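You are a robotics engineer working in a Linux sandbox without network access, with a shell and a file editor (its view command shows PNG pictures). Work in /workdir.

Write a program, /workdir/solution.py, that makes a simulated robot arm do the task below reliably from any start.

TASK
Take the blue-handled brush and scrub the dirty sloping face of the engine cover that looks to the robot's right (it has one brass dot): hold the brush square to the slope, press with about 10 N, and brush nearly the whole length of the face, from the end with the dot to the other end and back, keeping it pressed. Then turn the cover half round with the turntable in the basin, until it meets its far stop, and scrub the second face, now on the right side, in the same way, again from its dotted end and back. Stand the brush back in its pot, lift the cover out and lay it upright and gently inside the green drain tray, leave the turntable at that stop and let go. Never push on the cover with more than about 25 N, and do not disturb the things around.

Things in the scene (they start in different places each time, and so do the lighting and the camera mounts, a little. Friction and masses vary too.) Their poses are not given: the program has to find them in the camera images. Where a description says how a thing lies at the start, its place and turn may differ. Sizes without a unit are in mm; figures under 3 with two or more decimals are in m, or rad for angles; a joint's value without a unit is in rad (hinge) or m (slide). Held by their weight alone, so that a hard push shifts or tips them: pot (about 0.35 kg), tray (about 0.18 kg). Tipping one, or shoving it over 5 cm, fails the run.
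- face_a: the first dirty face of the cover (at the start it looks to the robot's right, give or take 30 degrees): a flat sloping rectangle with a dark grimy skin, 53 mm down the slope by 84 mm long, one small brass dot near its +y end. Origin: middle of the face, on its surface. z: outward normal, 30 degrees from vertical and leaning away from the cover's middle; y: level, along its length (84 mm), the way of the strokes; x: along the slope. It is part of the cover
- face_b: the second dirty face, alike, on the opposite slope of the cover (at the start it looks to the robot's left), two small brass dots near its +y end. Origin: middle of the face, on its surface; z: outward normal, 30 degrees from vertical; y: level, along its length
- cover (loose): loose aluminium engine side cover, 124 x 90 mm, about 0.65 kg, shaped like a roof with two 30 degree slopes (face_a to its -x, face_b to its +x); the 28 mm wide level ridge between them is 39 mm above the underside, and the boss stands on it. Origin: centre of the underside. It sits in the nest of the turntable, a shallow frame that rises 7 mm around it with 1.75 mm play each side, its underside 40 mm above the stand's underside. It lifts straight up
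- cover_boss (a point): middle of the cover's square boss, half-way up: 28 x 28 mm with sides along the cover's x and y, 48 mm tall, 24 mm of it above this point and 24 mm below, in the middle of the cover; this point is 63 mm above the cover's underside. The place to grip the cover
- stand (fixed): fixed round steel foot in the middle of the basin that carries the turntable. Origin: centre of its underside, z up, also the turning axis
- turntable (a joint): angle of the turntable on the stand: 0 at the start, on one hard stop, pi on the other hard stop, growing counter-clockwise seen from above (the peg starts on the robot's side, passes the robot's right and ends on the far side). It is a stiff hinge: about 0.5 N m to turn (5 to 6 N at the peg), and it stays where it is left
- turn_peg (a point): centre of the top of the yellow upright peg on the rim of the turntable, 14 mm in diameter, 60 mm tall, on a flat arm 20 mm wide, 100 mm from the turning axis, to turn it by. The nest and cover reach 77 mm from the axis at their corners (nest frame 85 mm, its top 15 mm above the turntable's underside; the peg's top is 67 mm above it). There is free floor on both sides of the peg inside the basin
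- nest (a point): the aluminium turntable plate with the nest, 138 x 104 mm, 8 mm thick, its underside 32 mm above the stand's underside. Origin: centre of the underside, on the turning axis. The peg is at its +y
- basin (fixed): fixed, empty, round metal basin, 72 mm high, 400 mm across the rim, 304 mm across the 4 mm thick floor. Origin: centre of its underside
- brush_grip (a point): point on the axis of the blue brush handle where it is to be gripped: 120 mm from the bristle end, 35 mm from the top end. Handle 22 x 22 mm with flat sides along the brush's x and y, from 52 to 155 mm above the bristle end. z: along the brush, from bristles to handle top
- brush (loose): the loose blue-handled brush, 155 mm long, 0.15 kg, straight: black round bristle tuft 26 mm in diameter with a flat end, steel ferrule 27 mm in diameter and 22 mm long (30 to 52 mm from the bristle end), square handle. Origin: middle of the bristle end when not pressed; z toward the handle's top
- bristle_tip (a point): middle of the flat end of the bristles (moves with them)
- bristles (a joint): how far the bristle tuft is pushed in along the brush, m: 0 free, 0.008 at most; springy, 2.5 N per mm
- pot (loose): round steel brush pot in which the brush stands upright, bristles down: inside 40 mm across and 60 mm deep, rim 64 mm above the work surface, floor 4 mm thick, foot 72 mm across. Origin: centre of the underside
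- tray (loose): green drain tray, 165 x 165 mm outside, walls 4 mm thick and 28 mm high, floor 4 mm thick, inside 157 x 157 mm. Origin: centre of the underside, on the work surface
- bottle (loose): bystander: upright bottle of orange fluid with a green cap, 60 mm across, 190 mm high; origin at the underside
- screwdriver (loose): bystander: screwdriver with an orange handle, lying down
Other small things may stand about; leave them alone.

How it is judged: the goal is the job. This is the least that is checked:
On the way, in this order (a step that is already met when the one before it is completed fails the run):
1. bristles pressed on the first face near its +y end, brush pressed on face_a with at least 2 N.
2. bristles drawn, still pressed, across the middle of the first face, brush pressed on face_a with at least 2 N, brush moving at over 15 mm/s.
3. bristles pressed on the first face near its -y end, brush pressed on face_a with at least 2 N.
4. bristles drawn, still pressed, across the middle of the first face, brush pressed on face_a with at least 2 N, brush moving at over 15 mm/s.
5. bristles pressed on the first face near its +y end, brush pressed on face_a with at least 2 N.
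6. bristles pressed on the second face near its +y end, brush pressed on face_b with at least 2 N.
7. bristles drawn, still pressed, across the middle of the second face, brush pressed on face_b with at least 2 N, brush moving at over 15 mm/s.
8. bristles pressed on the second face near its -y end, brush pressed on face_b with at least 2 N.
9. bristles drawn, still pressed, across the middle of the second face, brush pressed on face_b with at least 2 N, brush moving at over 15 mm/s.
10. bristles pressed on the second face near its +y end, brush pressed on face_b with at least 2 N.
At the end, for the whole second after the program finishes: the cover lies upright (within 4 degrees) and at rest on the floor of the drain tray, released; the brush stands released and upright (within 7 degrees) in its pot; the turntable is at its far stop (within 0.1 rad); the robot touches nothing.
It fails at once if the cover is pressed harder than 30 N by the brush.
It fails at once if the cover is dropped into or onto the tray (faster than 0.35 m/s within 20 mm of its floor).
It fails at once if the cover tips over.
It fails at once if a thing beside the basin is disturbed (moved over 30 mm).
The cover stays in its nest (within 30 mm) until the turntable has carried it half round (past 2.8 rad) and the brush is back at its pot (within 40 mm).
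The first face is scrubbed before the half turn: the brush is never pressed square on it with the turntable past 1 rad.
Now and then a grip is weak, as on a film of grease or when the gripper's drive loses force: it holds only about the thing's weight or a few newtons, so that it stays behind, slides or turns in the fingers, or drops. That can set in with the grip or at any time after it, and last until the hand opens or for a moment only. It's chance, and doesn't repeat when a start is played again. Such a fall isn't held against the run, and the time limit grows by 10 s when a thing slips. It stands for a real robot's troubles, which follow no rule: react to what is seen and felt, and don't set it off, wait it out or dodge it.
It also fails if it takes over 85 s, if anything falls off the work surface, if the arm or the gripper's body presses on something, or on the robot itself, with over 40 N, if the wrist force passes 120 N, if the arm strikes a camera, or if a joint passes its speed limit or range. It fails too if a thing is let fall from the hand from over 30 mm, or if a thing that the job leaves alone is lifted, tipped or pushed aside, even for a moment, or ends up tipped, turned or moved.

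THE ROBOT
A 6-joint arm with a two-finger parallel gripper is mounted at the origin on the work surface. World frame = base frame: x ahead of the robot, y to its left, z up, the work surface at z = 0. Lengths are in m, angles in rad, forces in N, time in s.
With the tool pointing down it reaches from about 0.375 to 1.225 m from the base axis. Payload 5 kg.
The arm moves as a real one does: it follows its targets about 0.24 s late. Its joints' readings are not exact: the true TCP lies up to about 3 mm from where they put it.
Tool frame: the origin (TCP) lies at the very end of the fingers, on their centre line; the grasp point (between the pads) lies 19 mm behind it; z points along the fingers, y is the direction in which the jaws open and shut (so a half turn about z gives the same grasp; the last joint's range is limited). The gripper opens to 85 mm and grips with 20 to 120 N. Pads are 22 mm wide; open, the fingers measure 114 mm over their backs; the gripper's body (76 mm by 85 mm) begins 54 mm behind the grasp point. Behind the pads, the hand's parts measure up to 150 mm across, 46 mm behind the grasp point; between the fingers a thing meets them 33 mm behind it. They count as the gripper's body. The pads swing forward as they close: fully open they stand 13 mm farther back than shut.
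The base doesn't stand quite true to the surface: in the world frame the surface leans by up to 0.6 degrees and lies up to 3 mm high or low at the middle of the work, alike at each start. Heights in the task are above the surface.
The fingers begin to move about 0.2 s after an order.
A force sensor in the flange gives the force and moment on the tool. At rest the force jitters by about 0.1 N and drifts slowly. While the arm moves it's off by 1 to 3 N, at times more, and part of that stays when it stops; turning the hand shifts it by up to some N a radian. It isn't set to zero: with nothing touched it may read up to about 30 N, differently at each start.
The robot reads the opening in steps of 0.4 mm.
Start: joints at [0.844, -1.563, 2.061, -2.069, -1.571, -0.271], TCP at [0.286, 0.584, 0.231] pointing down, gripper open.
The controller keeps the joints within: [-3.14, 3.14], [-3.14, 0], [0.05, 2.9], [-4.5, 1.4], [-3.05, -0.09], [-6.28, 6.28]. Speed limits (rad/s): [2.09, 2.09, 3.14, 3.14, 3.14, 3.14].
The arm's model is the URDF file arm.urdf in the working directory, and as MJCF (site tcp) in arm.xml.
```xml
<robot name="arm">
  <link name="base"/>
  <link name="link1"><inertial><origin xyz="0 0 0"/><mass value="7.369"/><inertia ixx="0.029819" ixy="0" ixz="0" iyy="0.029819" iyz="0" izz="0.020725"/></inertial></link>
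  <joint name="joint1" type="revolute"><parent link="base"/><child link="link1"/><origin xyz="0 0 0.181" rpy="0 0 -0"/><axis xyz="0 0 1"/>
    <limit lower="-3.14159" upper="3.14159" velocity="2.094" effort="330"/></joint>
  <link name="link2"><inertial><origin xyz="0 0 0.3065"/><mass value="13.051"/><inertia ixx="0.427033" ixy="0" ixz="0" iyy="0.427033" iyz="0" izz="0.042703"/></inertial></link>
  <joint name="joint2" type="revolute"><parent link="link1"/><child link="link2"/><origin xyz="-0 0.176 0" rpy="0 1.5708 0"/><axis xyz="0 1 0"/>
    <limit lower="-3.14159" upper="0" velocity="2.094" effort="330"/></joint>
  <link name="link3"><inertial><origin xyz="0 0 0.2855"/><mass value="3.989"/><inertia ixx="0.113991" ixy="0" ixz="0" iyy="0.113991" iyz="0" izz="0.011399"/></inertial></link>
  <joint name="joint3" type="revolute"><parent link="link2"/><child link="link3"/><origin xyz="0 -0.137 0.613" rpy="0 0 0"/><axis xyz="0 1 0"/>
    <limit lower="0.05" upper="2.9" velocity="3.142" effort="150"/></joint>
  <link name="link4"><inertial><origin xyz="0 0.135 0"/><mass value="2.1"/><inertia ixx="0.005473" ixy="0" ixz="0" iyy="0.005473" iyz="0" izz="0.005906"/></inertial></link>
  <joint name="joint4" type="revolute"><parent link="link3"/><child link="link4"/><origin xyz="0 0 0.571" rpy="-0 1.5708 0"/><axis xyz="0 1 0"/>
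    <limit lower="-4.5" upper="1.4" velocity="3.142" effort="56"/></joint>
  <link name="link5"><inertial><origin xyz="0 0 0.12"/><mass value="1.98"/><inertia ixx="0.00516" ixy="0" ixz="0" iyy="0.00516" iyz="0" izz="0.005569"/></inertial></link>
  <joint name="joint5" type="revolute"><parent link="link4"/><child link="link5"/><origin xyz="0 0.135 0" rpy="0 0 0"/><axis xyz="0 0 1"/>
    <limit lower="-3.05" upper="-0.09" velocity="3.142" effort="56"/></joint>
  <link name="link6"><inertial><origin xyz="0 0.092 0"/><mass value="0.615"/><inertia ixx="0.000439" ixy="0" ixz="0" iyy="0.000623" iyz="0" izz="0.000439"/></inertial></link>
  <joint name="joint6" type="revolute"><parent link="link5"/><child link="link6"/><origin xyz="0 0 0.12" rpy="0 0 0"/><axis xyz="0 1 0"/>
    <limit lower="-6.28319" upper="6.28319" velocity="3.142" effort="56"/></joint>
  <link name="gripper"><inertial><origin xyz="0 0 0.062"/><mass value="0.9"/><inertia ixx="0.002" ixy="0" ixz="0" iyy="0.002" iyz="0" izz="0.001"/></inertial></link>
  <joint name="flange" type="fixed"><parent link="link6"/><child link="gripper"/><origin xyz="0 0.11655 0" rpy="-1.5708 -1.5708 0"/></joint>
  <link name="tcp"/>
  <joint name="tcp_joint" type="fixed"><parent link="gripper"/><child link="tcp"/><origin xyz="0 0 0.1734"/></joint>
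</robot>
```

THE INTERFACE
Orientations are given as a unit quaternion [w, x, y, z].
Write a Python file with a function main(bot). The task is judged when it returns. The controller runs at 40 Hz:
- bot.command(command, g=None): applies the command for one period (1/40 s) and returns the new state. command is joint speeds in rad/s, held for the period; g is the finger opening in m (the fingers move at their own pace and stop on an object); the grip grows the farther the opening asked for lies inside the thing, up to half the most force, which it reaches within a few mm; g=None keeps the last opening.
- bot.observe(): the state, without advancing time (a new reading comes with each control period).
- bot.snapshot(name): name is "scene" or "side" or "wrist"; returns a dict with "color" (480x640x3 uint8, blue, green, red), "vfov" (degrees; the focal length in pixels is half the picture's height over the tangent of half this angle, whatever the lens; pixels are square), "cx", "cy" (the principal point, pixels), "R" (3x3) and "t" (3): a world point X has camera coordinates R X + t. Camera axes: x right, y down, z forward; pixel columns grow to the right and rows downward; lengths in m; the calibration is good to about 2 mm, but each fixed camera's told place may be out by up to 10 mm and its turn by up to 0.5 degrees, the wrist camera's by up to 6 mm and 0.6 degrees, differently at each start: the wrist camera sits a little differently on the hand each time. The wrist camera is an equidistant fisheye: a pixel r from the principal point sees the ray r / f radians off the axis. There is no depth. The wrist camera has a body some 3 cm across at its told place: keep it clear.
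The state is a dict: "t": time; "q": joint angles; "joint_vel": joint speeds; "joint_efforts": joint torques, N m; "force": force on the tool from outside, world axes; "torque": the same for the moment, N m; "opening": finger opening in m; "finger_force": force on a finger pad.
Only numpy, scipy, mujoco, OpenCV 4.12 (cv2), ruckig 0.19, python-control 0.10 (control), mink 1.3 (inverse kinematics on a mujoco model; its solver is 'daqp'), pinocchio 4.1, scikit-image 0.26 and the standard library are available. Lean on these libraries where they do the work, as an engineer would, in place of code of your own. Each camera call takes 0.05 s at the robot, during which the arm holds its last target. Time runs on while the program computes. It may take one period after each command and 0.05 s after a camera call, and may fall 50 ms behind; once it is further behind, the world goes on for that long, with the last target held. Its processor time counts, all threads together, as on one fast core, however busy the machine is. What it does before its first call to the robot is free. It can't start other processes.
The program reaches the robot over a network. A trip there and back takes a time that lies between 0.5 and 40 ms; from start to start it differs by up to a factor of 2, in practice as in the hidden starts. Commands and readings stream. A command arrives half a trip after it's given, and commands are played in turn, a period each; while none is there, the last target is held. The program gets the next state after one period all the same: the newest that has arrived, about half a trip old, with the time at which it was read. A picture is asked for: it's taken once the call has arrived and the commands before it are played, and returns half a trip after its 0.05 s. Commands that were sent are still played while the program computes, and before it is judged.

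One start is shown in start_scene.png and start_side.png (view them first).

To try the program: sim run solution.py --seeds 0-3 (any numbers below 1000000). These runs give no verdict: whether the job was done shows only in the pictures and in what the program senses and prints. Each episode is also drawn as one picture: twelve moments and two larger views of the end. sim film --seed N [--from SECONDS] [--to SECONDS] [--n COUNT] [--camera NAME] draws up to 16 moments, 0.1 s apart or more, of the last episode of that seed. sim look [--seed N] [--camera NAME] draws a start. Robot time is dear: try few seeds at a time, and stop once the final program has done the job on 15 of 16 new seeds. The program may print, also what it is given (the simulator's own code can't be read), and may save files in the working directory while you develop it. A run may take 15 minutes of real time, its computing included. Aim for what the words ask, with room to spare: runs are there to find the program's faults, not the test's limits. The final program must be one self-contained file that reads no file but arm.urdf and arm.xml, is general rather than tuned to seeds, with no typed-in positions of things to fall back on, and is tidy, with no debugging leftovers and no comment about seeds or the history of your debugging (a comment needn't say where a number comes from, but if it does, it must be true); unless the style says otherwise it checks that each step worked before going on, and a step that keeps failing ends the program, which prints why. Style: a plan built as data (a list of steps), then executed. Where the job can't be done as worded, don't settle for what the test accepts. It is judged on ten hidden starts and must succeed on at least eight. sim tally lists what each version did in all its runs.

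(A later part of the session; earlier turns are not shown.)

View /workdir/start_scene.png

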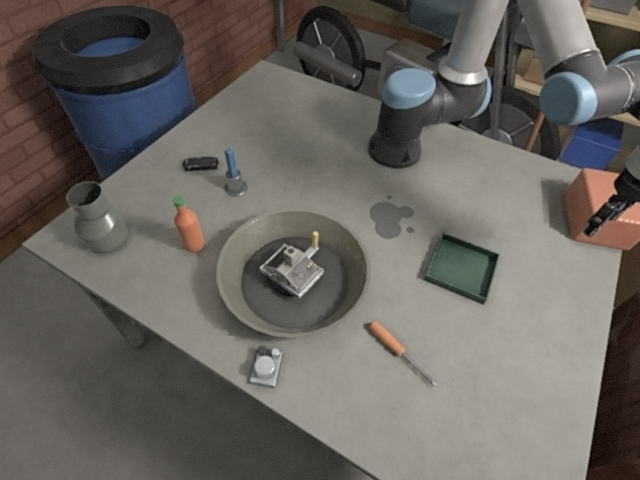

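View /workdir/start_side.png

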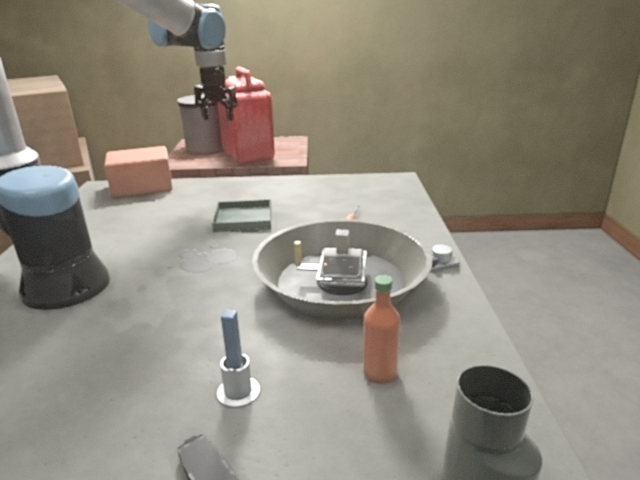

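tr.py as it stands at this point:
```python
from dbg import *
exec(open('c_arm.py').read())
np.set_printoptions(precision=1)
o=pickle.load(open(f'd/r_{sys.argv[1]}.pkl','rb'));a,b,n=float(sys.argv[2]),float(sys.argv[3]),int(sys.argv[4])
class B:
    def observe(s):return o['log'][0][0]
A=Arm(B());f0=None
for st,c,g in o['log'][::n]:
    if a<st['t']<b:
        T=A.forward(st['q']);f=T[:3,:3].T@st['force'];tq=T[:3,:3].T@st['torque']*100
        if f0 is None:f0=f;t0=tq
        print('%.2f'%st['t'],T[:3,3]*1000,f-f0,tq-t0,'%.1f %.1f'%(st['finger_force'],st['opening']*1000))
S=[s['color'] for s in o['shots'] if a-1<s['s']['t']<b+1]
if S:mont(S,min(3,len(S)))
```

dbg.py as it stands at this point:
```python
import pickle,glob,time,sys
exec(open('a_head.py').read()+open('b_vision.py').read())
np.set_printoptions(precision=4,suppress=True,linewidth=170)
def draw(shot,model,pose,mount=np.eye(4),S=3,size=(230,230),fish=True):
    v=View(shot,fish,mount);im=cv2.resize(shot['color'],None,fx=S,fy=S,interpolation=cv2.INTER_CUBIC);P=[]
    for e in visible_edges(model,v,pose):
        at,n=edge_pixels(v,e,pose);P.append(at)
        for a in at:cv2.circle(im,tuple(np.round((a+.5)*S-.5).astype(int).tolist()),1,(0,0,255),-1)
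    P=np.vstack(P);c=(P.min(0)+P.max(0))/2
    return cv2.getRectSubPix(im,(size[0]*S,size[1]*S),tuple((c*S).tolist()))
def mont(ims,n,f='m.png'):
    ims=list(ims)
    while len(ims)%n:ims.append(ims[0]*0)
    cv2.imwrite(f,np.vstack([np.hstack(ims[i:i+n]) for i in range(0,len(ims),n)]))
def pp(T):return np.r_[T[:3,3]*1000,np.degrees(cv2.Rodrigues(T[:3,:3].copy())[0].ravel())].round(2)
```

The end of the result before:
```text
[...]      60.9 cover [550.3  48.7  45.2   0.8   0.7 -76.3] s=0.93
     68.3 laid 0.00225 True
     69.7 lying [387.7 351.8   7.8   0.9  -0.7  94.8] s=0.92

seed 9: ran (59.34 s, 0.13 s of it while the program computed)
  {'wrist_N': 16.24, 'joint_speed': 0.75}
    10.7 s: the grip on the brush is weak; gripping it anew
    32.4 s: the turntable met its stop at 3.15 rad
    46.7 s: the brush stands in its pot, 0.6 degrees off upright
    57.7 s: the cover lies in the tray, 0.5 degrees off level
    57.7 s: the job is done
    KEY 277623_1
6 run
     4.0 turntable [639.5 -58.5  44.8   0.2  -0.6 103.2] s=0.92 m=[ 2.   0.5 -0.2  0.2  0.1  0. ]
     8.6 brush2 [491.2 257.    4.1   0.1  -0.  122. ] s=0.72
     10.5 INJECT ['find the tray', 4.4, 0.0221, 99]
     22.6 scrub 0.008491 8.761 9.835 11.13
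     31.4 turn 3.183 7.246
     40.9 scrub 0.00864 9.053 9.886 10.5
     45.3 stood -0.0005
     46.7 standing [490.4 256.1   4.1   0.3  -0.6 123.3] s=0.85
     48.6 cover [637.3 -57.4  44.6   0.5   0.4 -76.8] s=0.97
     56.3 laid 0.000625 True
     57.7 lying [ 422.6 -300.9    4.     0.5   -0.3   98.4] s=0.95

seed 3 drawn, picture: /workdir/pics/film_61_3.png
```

```bash
cd /workdir; python3 tr.py 305771_2 58.4 61.5 3|cut -c1-90; python3 tr.py 305771_2 12 16.5 6|cut -c1-90; python3 - <<'E'
from dbg import *
ims=[]
for k,a in(('305771_2',52.5),('278511_1',13.7)):
    o=pickle.load(open(f'd/r_{k}.pkl','rb'));ims+=[s['color'] for s in o['shots'] if s['s']['t']>a][:3]
mont(ims,3)
E
grep -v DONE d/r_305771_2.txt | head -24; sim film --seed 5 --from 58.5 --to 61.5 --n 8 --camera wrist
```

View /workdir/m.png

```text
58.41 [ 700.9 -168.4  111.1] [0. 0. 0.] [0. 0. 0.] 0.0 37.9
58.48 [ 700.7 -168.3  102.4] [0.1 0.2 0.7] [1.5 2.3 0.7] 0.0 37.9
58.56 [ 700.7 -168.3   94.7] [-0.1 -0.9  0.1] [2.1 3.7 0.9] 0.0 37.9
58.63 [ 700.9 -168.3   85.8] [-0.7 -1.3 -0.5] [ 1.1 -0.9 -0.7] 0.0 37.9
58.71 [ 701.  -168.3   74. ] [-0.   0.1  0.1] [3.2 1.2 0.4] 0.0 37.9
58.78 [ 700.7 -168.1   61.7] [-0.7 -1.5  0.1] [2.3 2.4 2. ] 0.0 37.9
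58.86 [ 700.5 -168.    52.3] [ 2.6 -1.6 -7.4] [-2.9 70.8 -5.2] 3.8 37.9
58.93 [ 701.7 -168.2   49.5] [ 24.5 -35.8 -81.4] [849.5 644.  -20.4] 35.5 37.9
59.01 [ 702.1 -167.1   48.2] [ 31.9 -13.7 -54.5] [277.4 868.  -57.9] 29.1 37.9
59.08 [ 702.2 -167.    47.7] [ 34.3 -18.5 -61.7] [394.6 937.8 -58.2] 32.5 37.9
59.16 [ 702.3 -167.    47.7] [ 34.7 -20.  -63.9] [432.  947.7 -58.4] 33.4 37.9
59.23 [ 703.8 -167.    48.4] [ 36.   27.4 -44.5] [-834.7 1008.5  -95.4] 24.6 31.1
59.31 [ 703.4 -167.8   48.6] [ 28.1 -24.5 -75.6] [600.4 750.9 -20.1] 101.0 21.8
59.38 [ 703.1 -167.9   48.6] [ 29.3 -21.6 -74.7] [508.9 780.3 -23.7] 100.1 21.8
59.46 [ 703.1 -167.9   48.6] [ 29.  -21.1 -74.4] [500.7 783.5 -23.5] 99.9 21.8
59.53 [ 703.  -167.9   48.6] [ 29.1 -21.2 -74.5] [499.4 783.4 -24.9] 99.9 21.8
59.61 [ 703.  -168.    48.6] [ 30.1 -19.8 -71.6] [464.8 808.  -24.3] 98.6 21.8
59.68 [ 702.8 -168.5   49.1] [ 37.9 -11.5 -56. ] [ 241.  1041.1  -43.1] 92.9 21.8
59.76 [ 702.3 -169.4   50. ] [ 56.1   6.9 -24.1] [-247.  1594.3  -89.8] 82.1 21.8
59.83 [ 701.6 -170.    50.7] [55.7 10.7 -9.2] [-335.2 1585.   -87.4] 76.9 21.8
59.91 [ 700.  -170.6   54.4] [ 1.6 -4.7 11.1] [103.1  24.  -13.1] 60.7 21.4
59.98 [ 701.2 -171.    65.3] [-5.5 -5.8  7.8] [ 171.3 -235.2  -35.5] 59.1 21.0
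60.06 [ 702.1 -170.1   73.9] [-5.3 -1.8  4.6] [  38.9 -175.4   -5.6] 60.3 21.0
60.13 [ 702.2 -169.5   77.4] [-7.6 -4.   7.2] [ 122.3 -251.2  -25.7] 60.4 21.0
60.21 [ 701.7 -169.5   81.8] [-0.7 -1.7  2.6] [59.1 11.1 -5.5] 61.2 21.0
60.28 [ 701.5 -170.1   89.7] [-5.9 -2.7  3.6] [  54.9 -181.5   -5. ] 61.1 21.0
60.36 [ 701.9 -170.6   95.6] [-1.5 -0.1 -0. ] [  1.  -15.4   1.5] 61.4 21.0
60.43 [ 701.8 -170.6   97.7] [-0.9 -0.5  2.1] [1.8 1.6 1.5] 61.4 21.0
60.51 [ 701.4 -170.5  100.1] [-0.  -0.8  2.4] [0.4 0.8 2.1] 61.4 21.0
60.58 [ 701.2 -170.4  106.1] [ 0.3 -0.4  3. ] [ 2.3 -0.1  0.3] 61.4 21.0
60.66 [ 701.1 -170.4  117.2] [-0.8 -0.2  2.7] [ 0.3 -0.8 -0.1] 61.4 21.0
60.73 [ 701.3 -170.5  134.1] [-1.2  0.5  2.8] [ 1.6 -1.4  1.4] 61.4 21.0
60.81 [ 701.5 -170.6  155.8] [-1.5  0.2  3. ] [ 0.4 -0.8  0.1] 61.4 21.0
60.88 [ 701.8 -170.7  180.8] [-1.4 -0.8  2.6] [ 0.1 -0.2  1.6] 61.4 21.0
60.96 [ 702.  -170.8  206.8] [-1.6 -1.   0.4] [ 1.5 -1.2  1.3] 61.4 21.0
61.03 [ 701.9 -170.5  231.8] [-0.6 -0.6 -0.3] [-0.2 -2.1  0.7] 61.4 21.0
61.11 [ 701.4 -169.8  253.5] [-0.4 -2.2 -0.4] [-2.4 -3.2 -0.3] 61.4 21.0
61.18 [ 700.2 -168.2  270.1] [ 0.3  0.2 -0.6] [-2.5 -4.2  0. ] 61.4 21.0
61.26 [ 698.3 -165.6  281. ] [-1.1  0.4 -0.8] [-5.9 -7.1 -2.3] 61.5 21.0
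61.33 [ 695.5 -161.8  286.6] [-0.8  0.7  0.1] [-7.3 -8.3 -1.6] 61.5 21.0
61.41 [ 691.7 -156.8  288.6] [-0.9  1.   0.9] [-12.5 -11.   -3.2] 61.5 21.0
61.48 [ 686.9 -150.3  289.2] [-0.   1.3  0.8] [-16.5 -14.6  -3.7] 61.5 21.0
12.03 [361.4 304.5 104.7] [0. 0. 0.] [0. 0. 0.] 0.0 37.9
12.18 [361.5 304.5 104.1] [-0.3  0.1 -0.4] [-0.6 -1.3  1.4] 0.0 37.9
12.32 [361.4 304.4 102.9] [-0.1 -0.2 -0.2] [ 1.8 -1.2  0.2] 0.0 37.9
12.47 [361.5 304.5 102.8] [-0.1 -0.1 -0.1] [-0.8 -0.1  0.3] 0.0 34.5
12.62 [361.4 304.5 102.7] [-0.3 -0.2 -0.6] [ 7.2 -1.7  0.5] 60.9 21.4
12.78 [361.4 304.5 102.7] [-0.3 -0.3 -0.6] [ 7.8 -2.2  0.6] 60.9 21.4
12.93 [361.2 304.4 104.4] [-0.4  0.2  2.4] [ 0.2  0.2 -1. ] 60.9 21.4
13.07 [361.4 304.4 113.8] [-0.2  0.1  0.8] [-3.6  0.4 -0.2] 60.8 21.4
13.22 [361.4 304.5 117.1] [-0.2 -0.1  1.9] [-0.5 -1.3 -0.6] 60.9 21.4
13.43 [361.3 304.4 117.6] [-0.5 -0.1  1.7] [-1.8 -0.5 -1.2] 60.9 21.4
13.58 [361.1 304.3 119.5] [-0.  -0.   3.9] [-2.7 -0.2 -0.3] 60.9 21.4
13.73 [361.1 304.3 146.5] [-2.   0.6  3.3] [-0.8 -0.6 -1.1] 60.9 21.4
13.88 [362.2 304.7 187.3] [-0.2 -0.1 -1.6] [-2.7 -1.7 -1.5] 60.8 21.4
14.03 [361.8 304.7 200.6] [-0.1 -0.1  1.2] [ 1.3 -2.3 -0.7] 60.9 21.4
14.18 [361.5 304.5 202.2] [ 0.  -0.2  1.6] [-0.2  0.  -0.4] 56.1 21.4
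14.53 [361.2 304.4 203.4] [-0.   0.1  3.2] [-2.6  1.2 -1.5] 55.2 21.4
14.68 [361.1 304.2 224.6] [-0.1  0.   2. ] [ 0.2  2.7 -0.5] 55.2 21.4
14.82 [365.8 298.5 253.3] [ 2.1 -0.7 -1.2] [ 7.8 39.2  0.4] 55.2 21.4
14.97 [385.4 265.5 258.9] [ 2.3  1.  -0.2] [19.5 27.9 -1.8] 55.2 21.4
15.12 [423.1 204.2 259.5] [0.5 0.2 0.6] [ 16.4 -22.7  -5.9] 55.2 21.4
15.28 [469.9 127.9 259.6] [-1.9 -1.3  0.5] [ 24.4 -41.5  -9.5] 55.2 21.4
15.43 [525.8  36.7 260.3] [-2.5  4.8 -2.1] [  -4.  -116.9  -12.6] 55.2 21.4
15.57 [573.2 -44.6 260.6] [-5.8  4.  -3.1] [ -31.4 -167.6  -16.1] 55.2 21.4
15.72 [600.9 -93.4 257.8] [-4.7  6.4 -6.4] [ -38.3 -165.7  -18.2] 55.2 21.4
15.88 [ 609.6 -109.1  229.1] [-4.1  5.9 -5.3] [ -20.2 -158.4  -18.5] 55.2 21.4
16.02 [ 610.1 -110.9  193.8] [-4.5  4.7 -2.1] [ -10.3 -175.3  -18.6] 55.1 21.4
16.18 [ 610.4 -111.3  185.5] [-3.5  4.6 -4.3] [ -11.  -158.1  -19.6] 55.0 21.4
16.39 [ 610.6 -111.5  184.2] [-3.   4.9 -4.4] [ -12.1 -154.1  -19.6] 55.0 21.4
0.0 bottle [ 0.72 -0.28  0.  ]
3.9 turntable [664.6 -14.8  41.2   0.4  -0.3  77.5] s=0.93 m=[ 1.6 -3.1 -0.7  0.2 -0.  -0. ]
5.8 tray [ 432.  -313.9    0.     0.     0.   -15.2] s=0.96
7.5 brush1 [362.1 304.    4.2   0.   -0.   13. ] s=0.72
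8.4 brush2 [361.7 304.6   1.7  -0.1  -0.2 105.2] s=0.68
8.4 pot [362.7 302.9   1.8   0.    0.    0. ] s=0.38
9.9 grip 0.02138 62.61
12.7 grip 0.02138 60.86
13.3 end 1 0
14.2 end 0.5 1
16.3 end 9 1
16.3 FAIL scrub the first face the brush has slipped in the fingers
18.7 fixed side [ -9. -12.   0.] 0.8333
18.7 fixed scene [-4. -6.  0.] 0.5577
19.0 held [-8.1 -0.2 -2.2  0.   2.9 -0.1] s=0.71
22.7 stood -0.00225
24.8 brush1 [363.6 302.3   2.1   0.    0.  105.6] s=0.78
25.8 brush2 [365.8 302.5   1.   -0.9  -0.9 104.6] s=0.79
25.8 pot [362.8 303.    1.9   0.    0.    0. ] s=0.44
27.3 grip 0.02138 62.33
30.1 grip 0.02138 60.9
30.8 end 1.5 0
33.2 end 0 1.5
33.2 angle 0.000241 [664.3 -15.9  41.2   0.4  -0.3  77.6] s=0.81
picture: /workdir/pics/part_2_5.png
```

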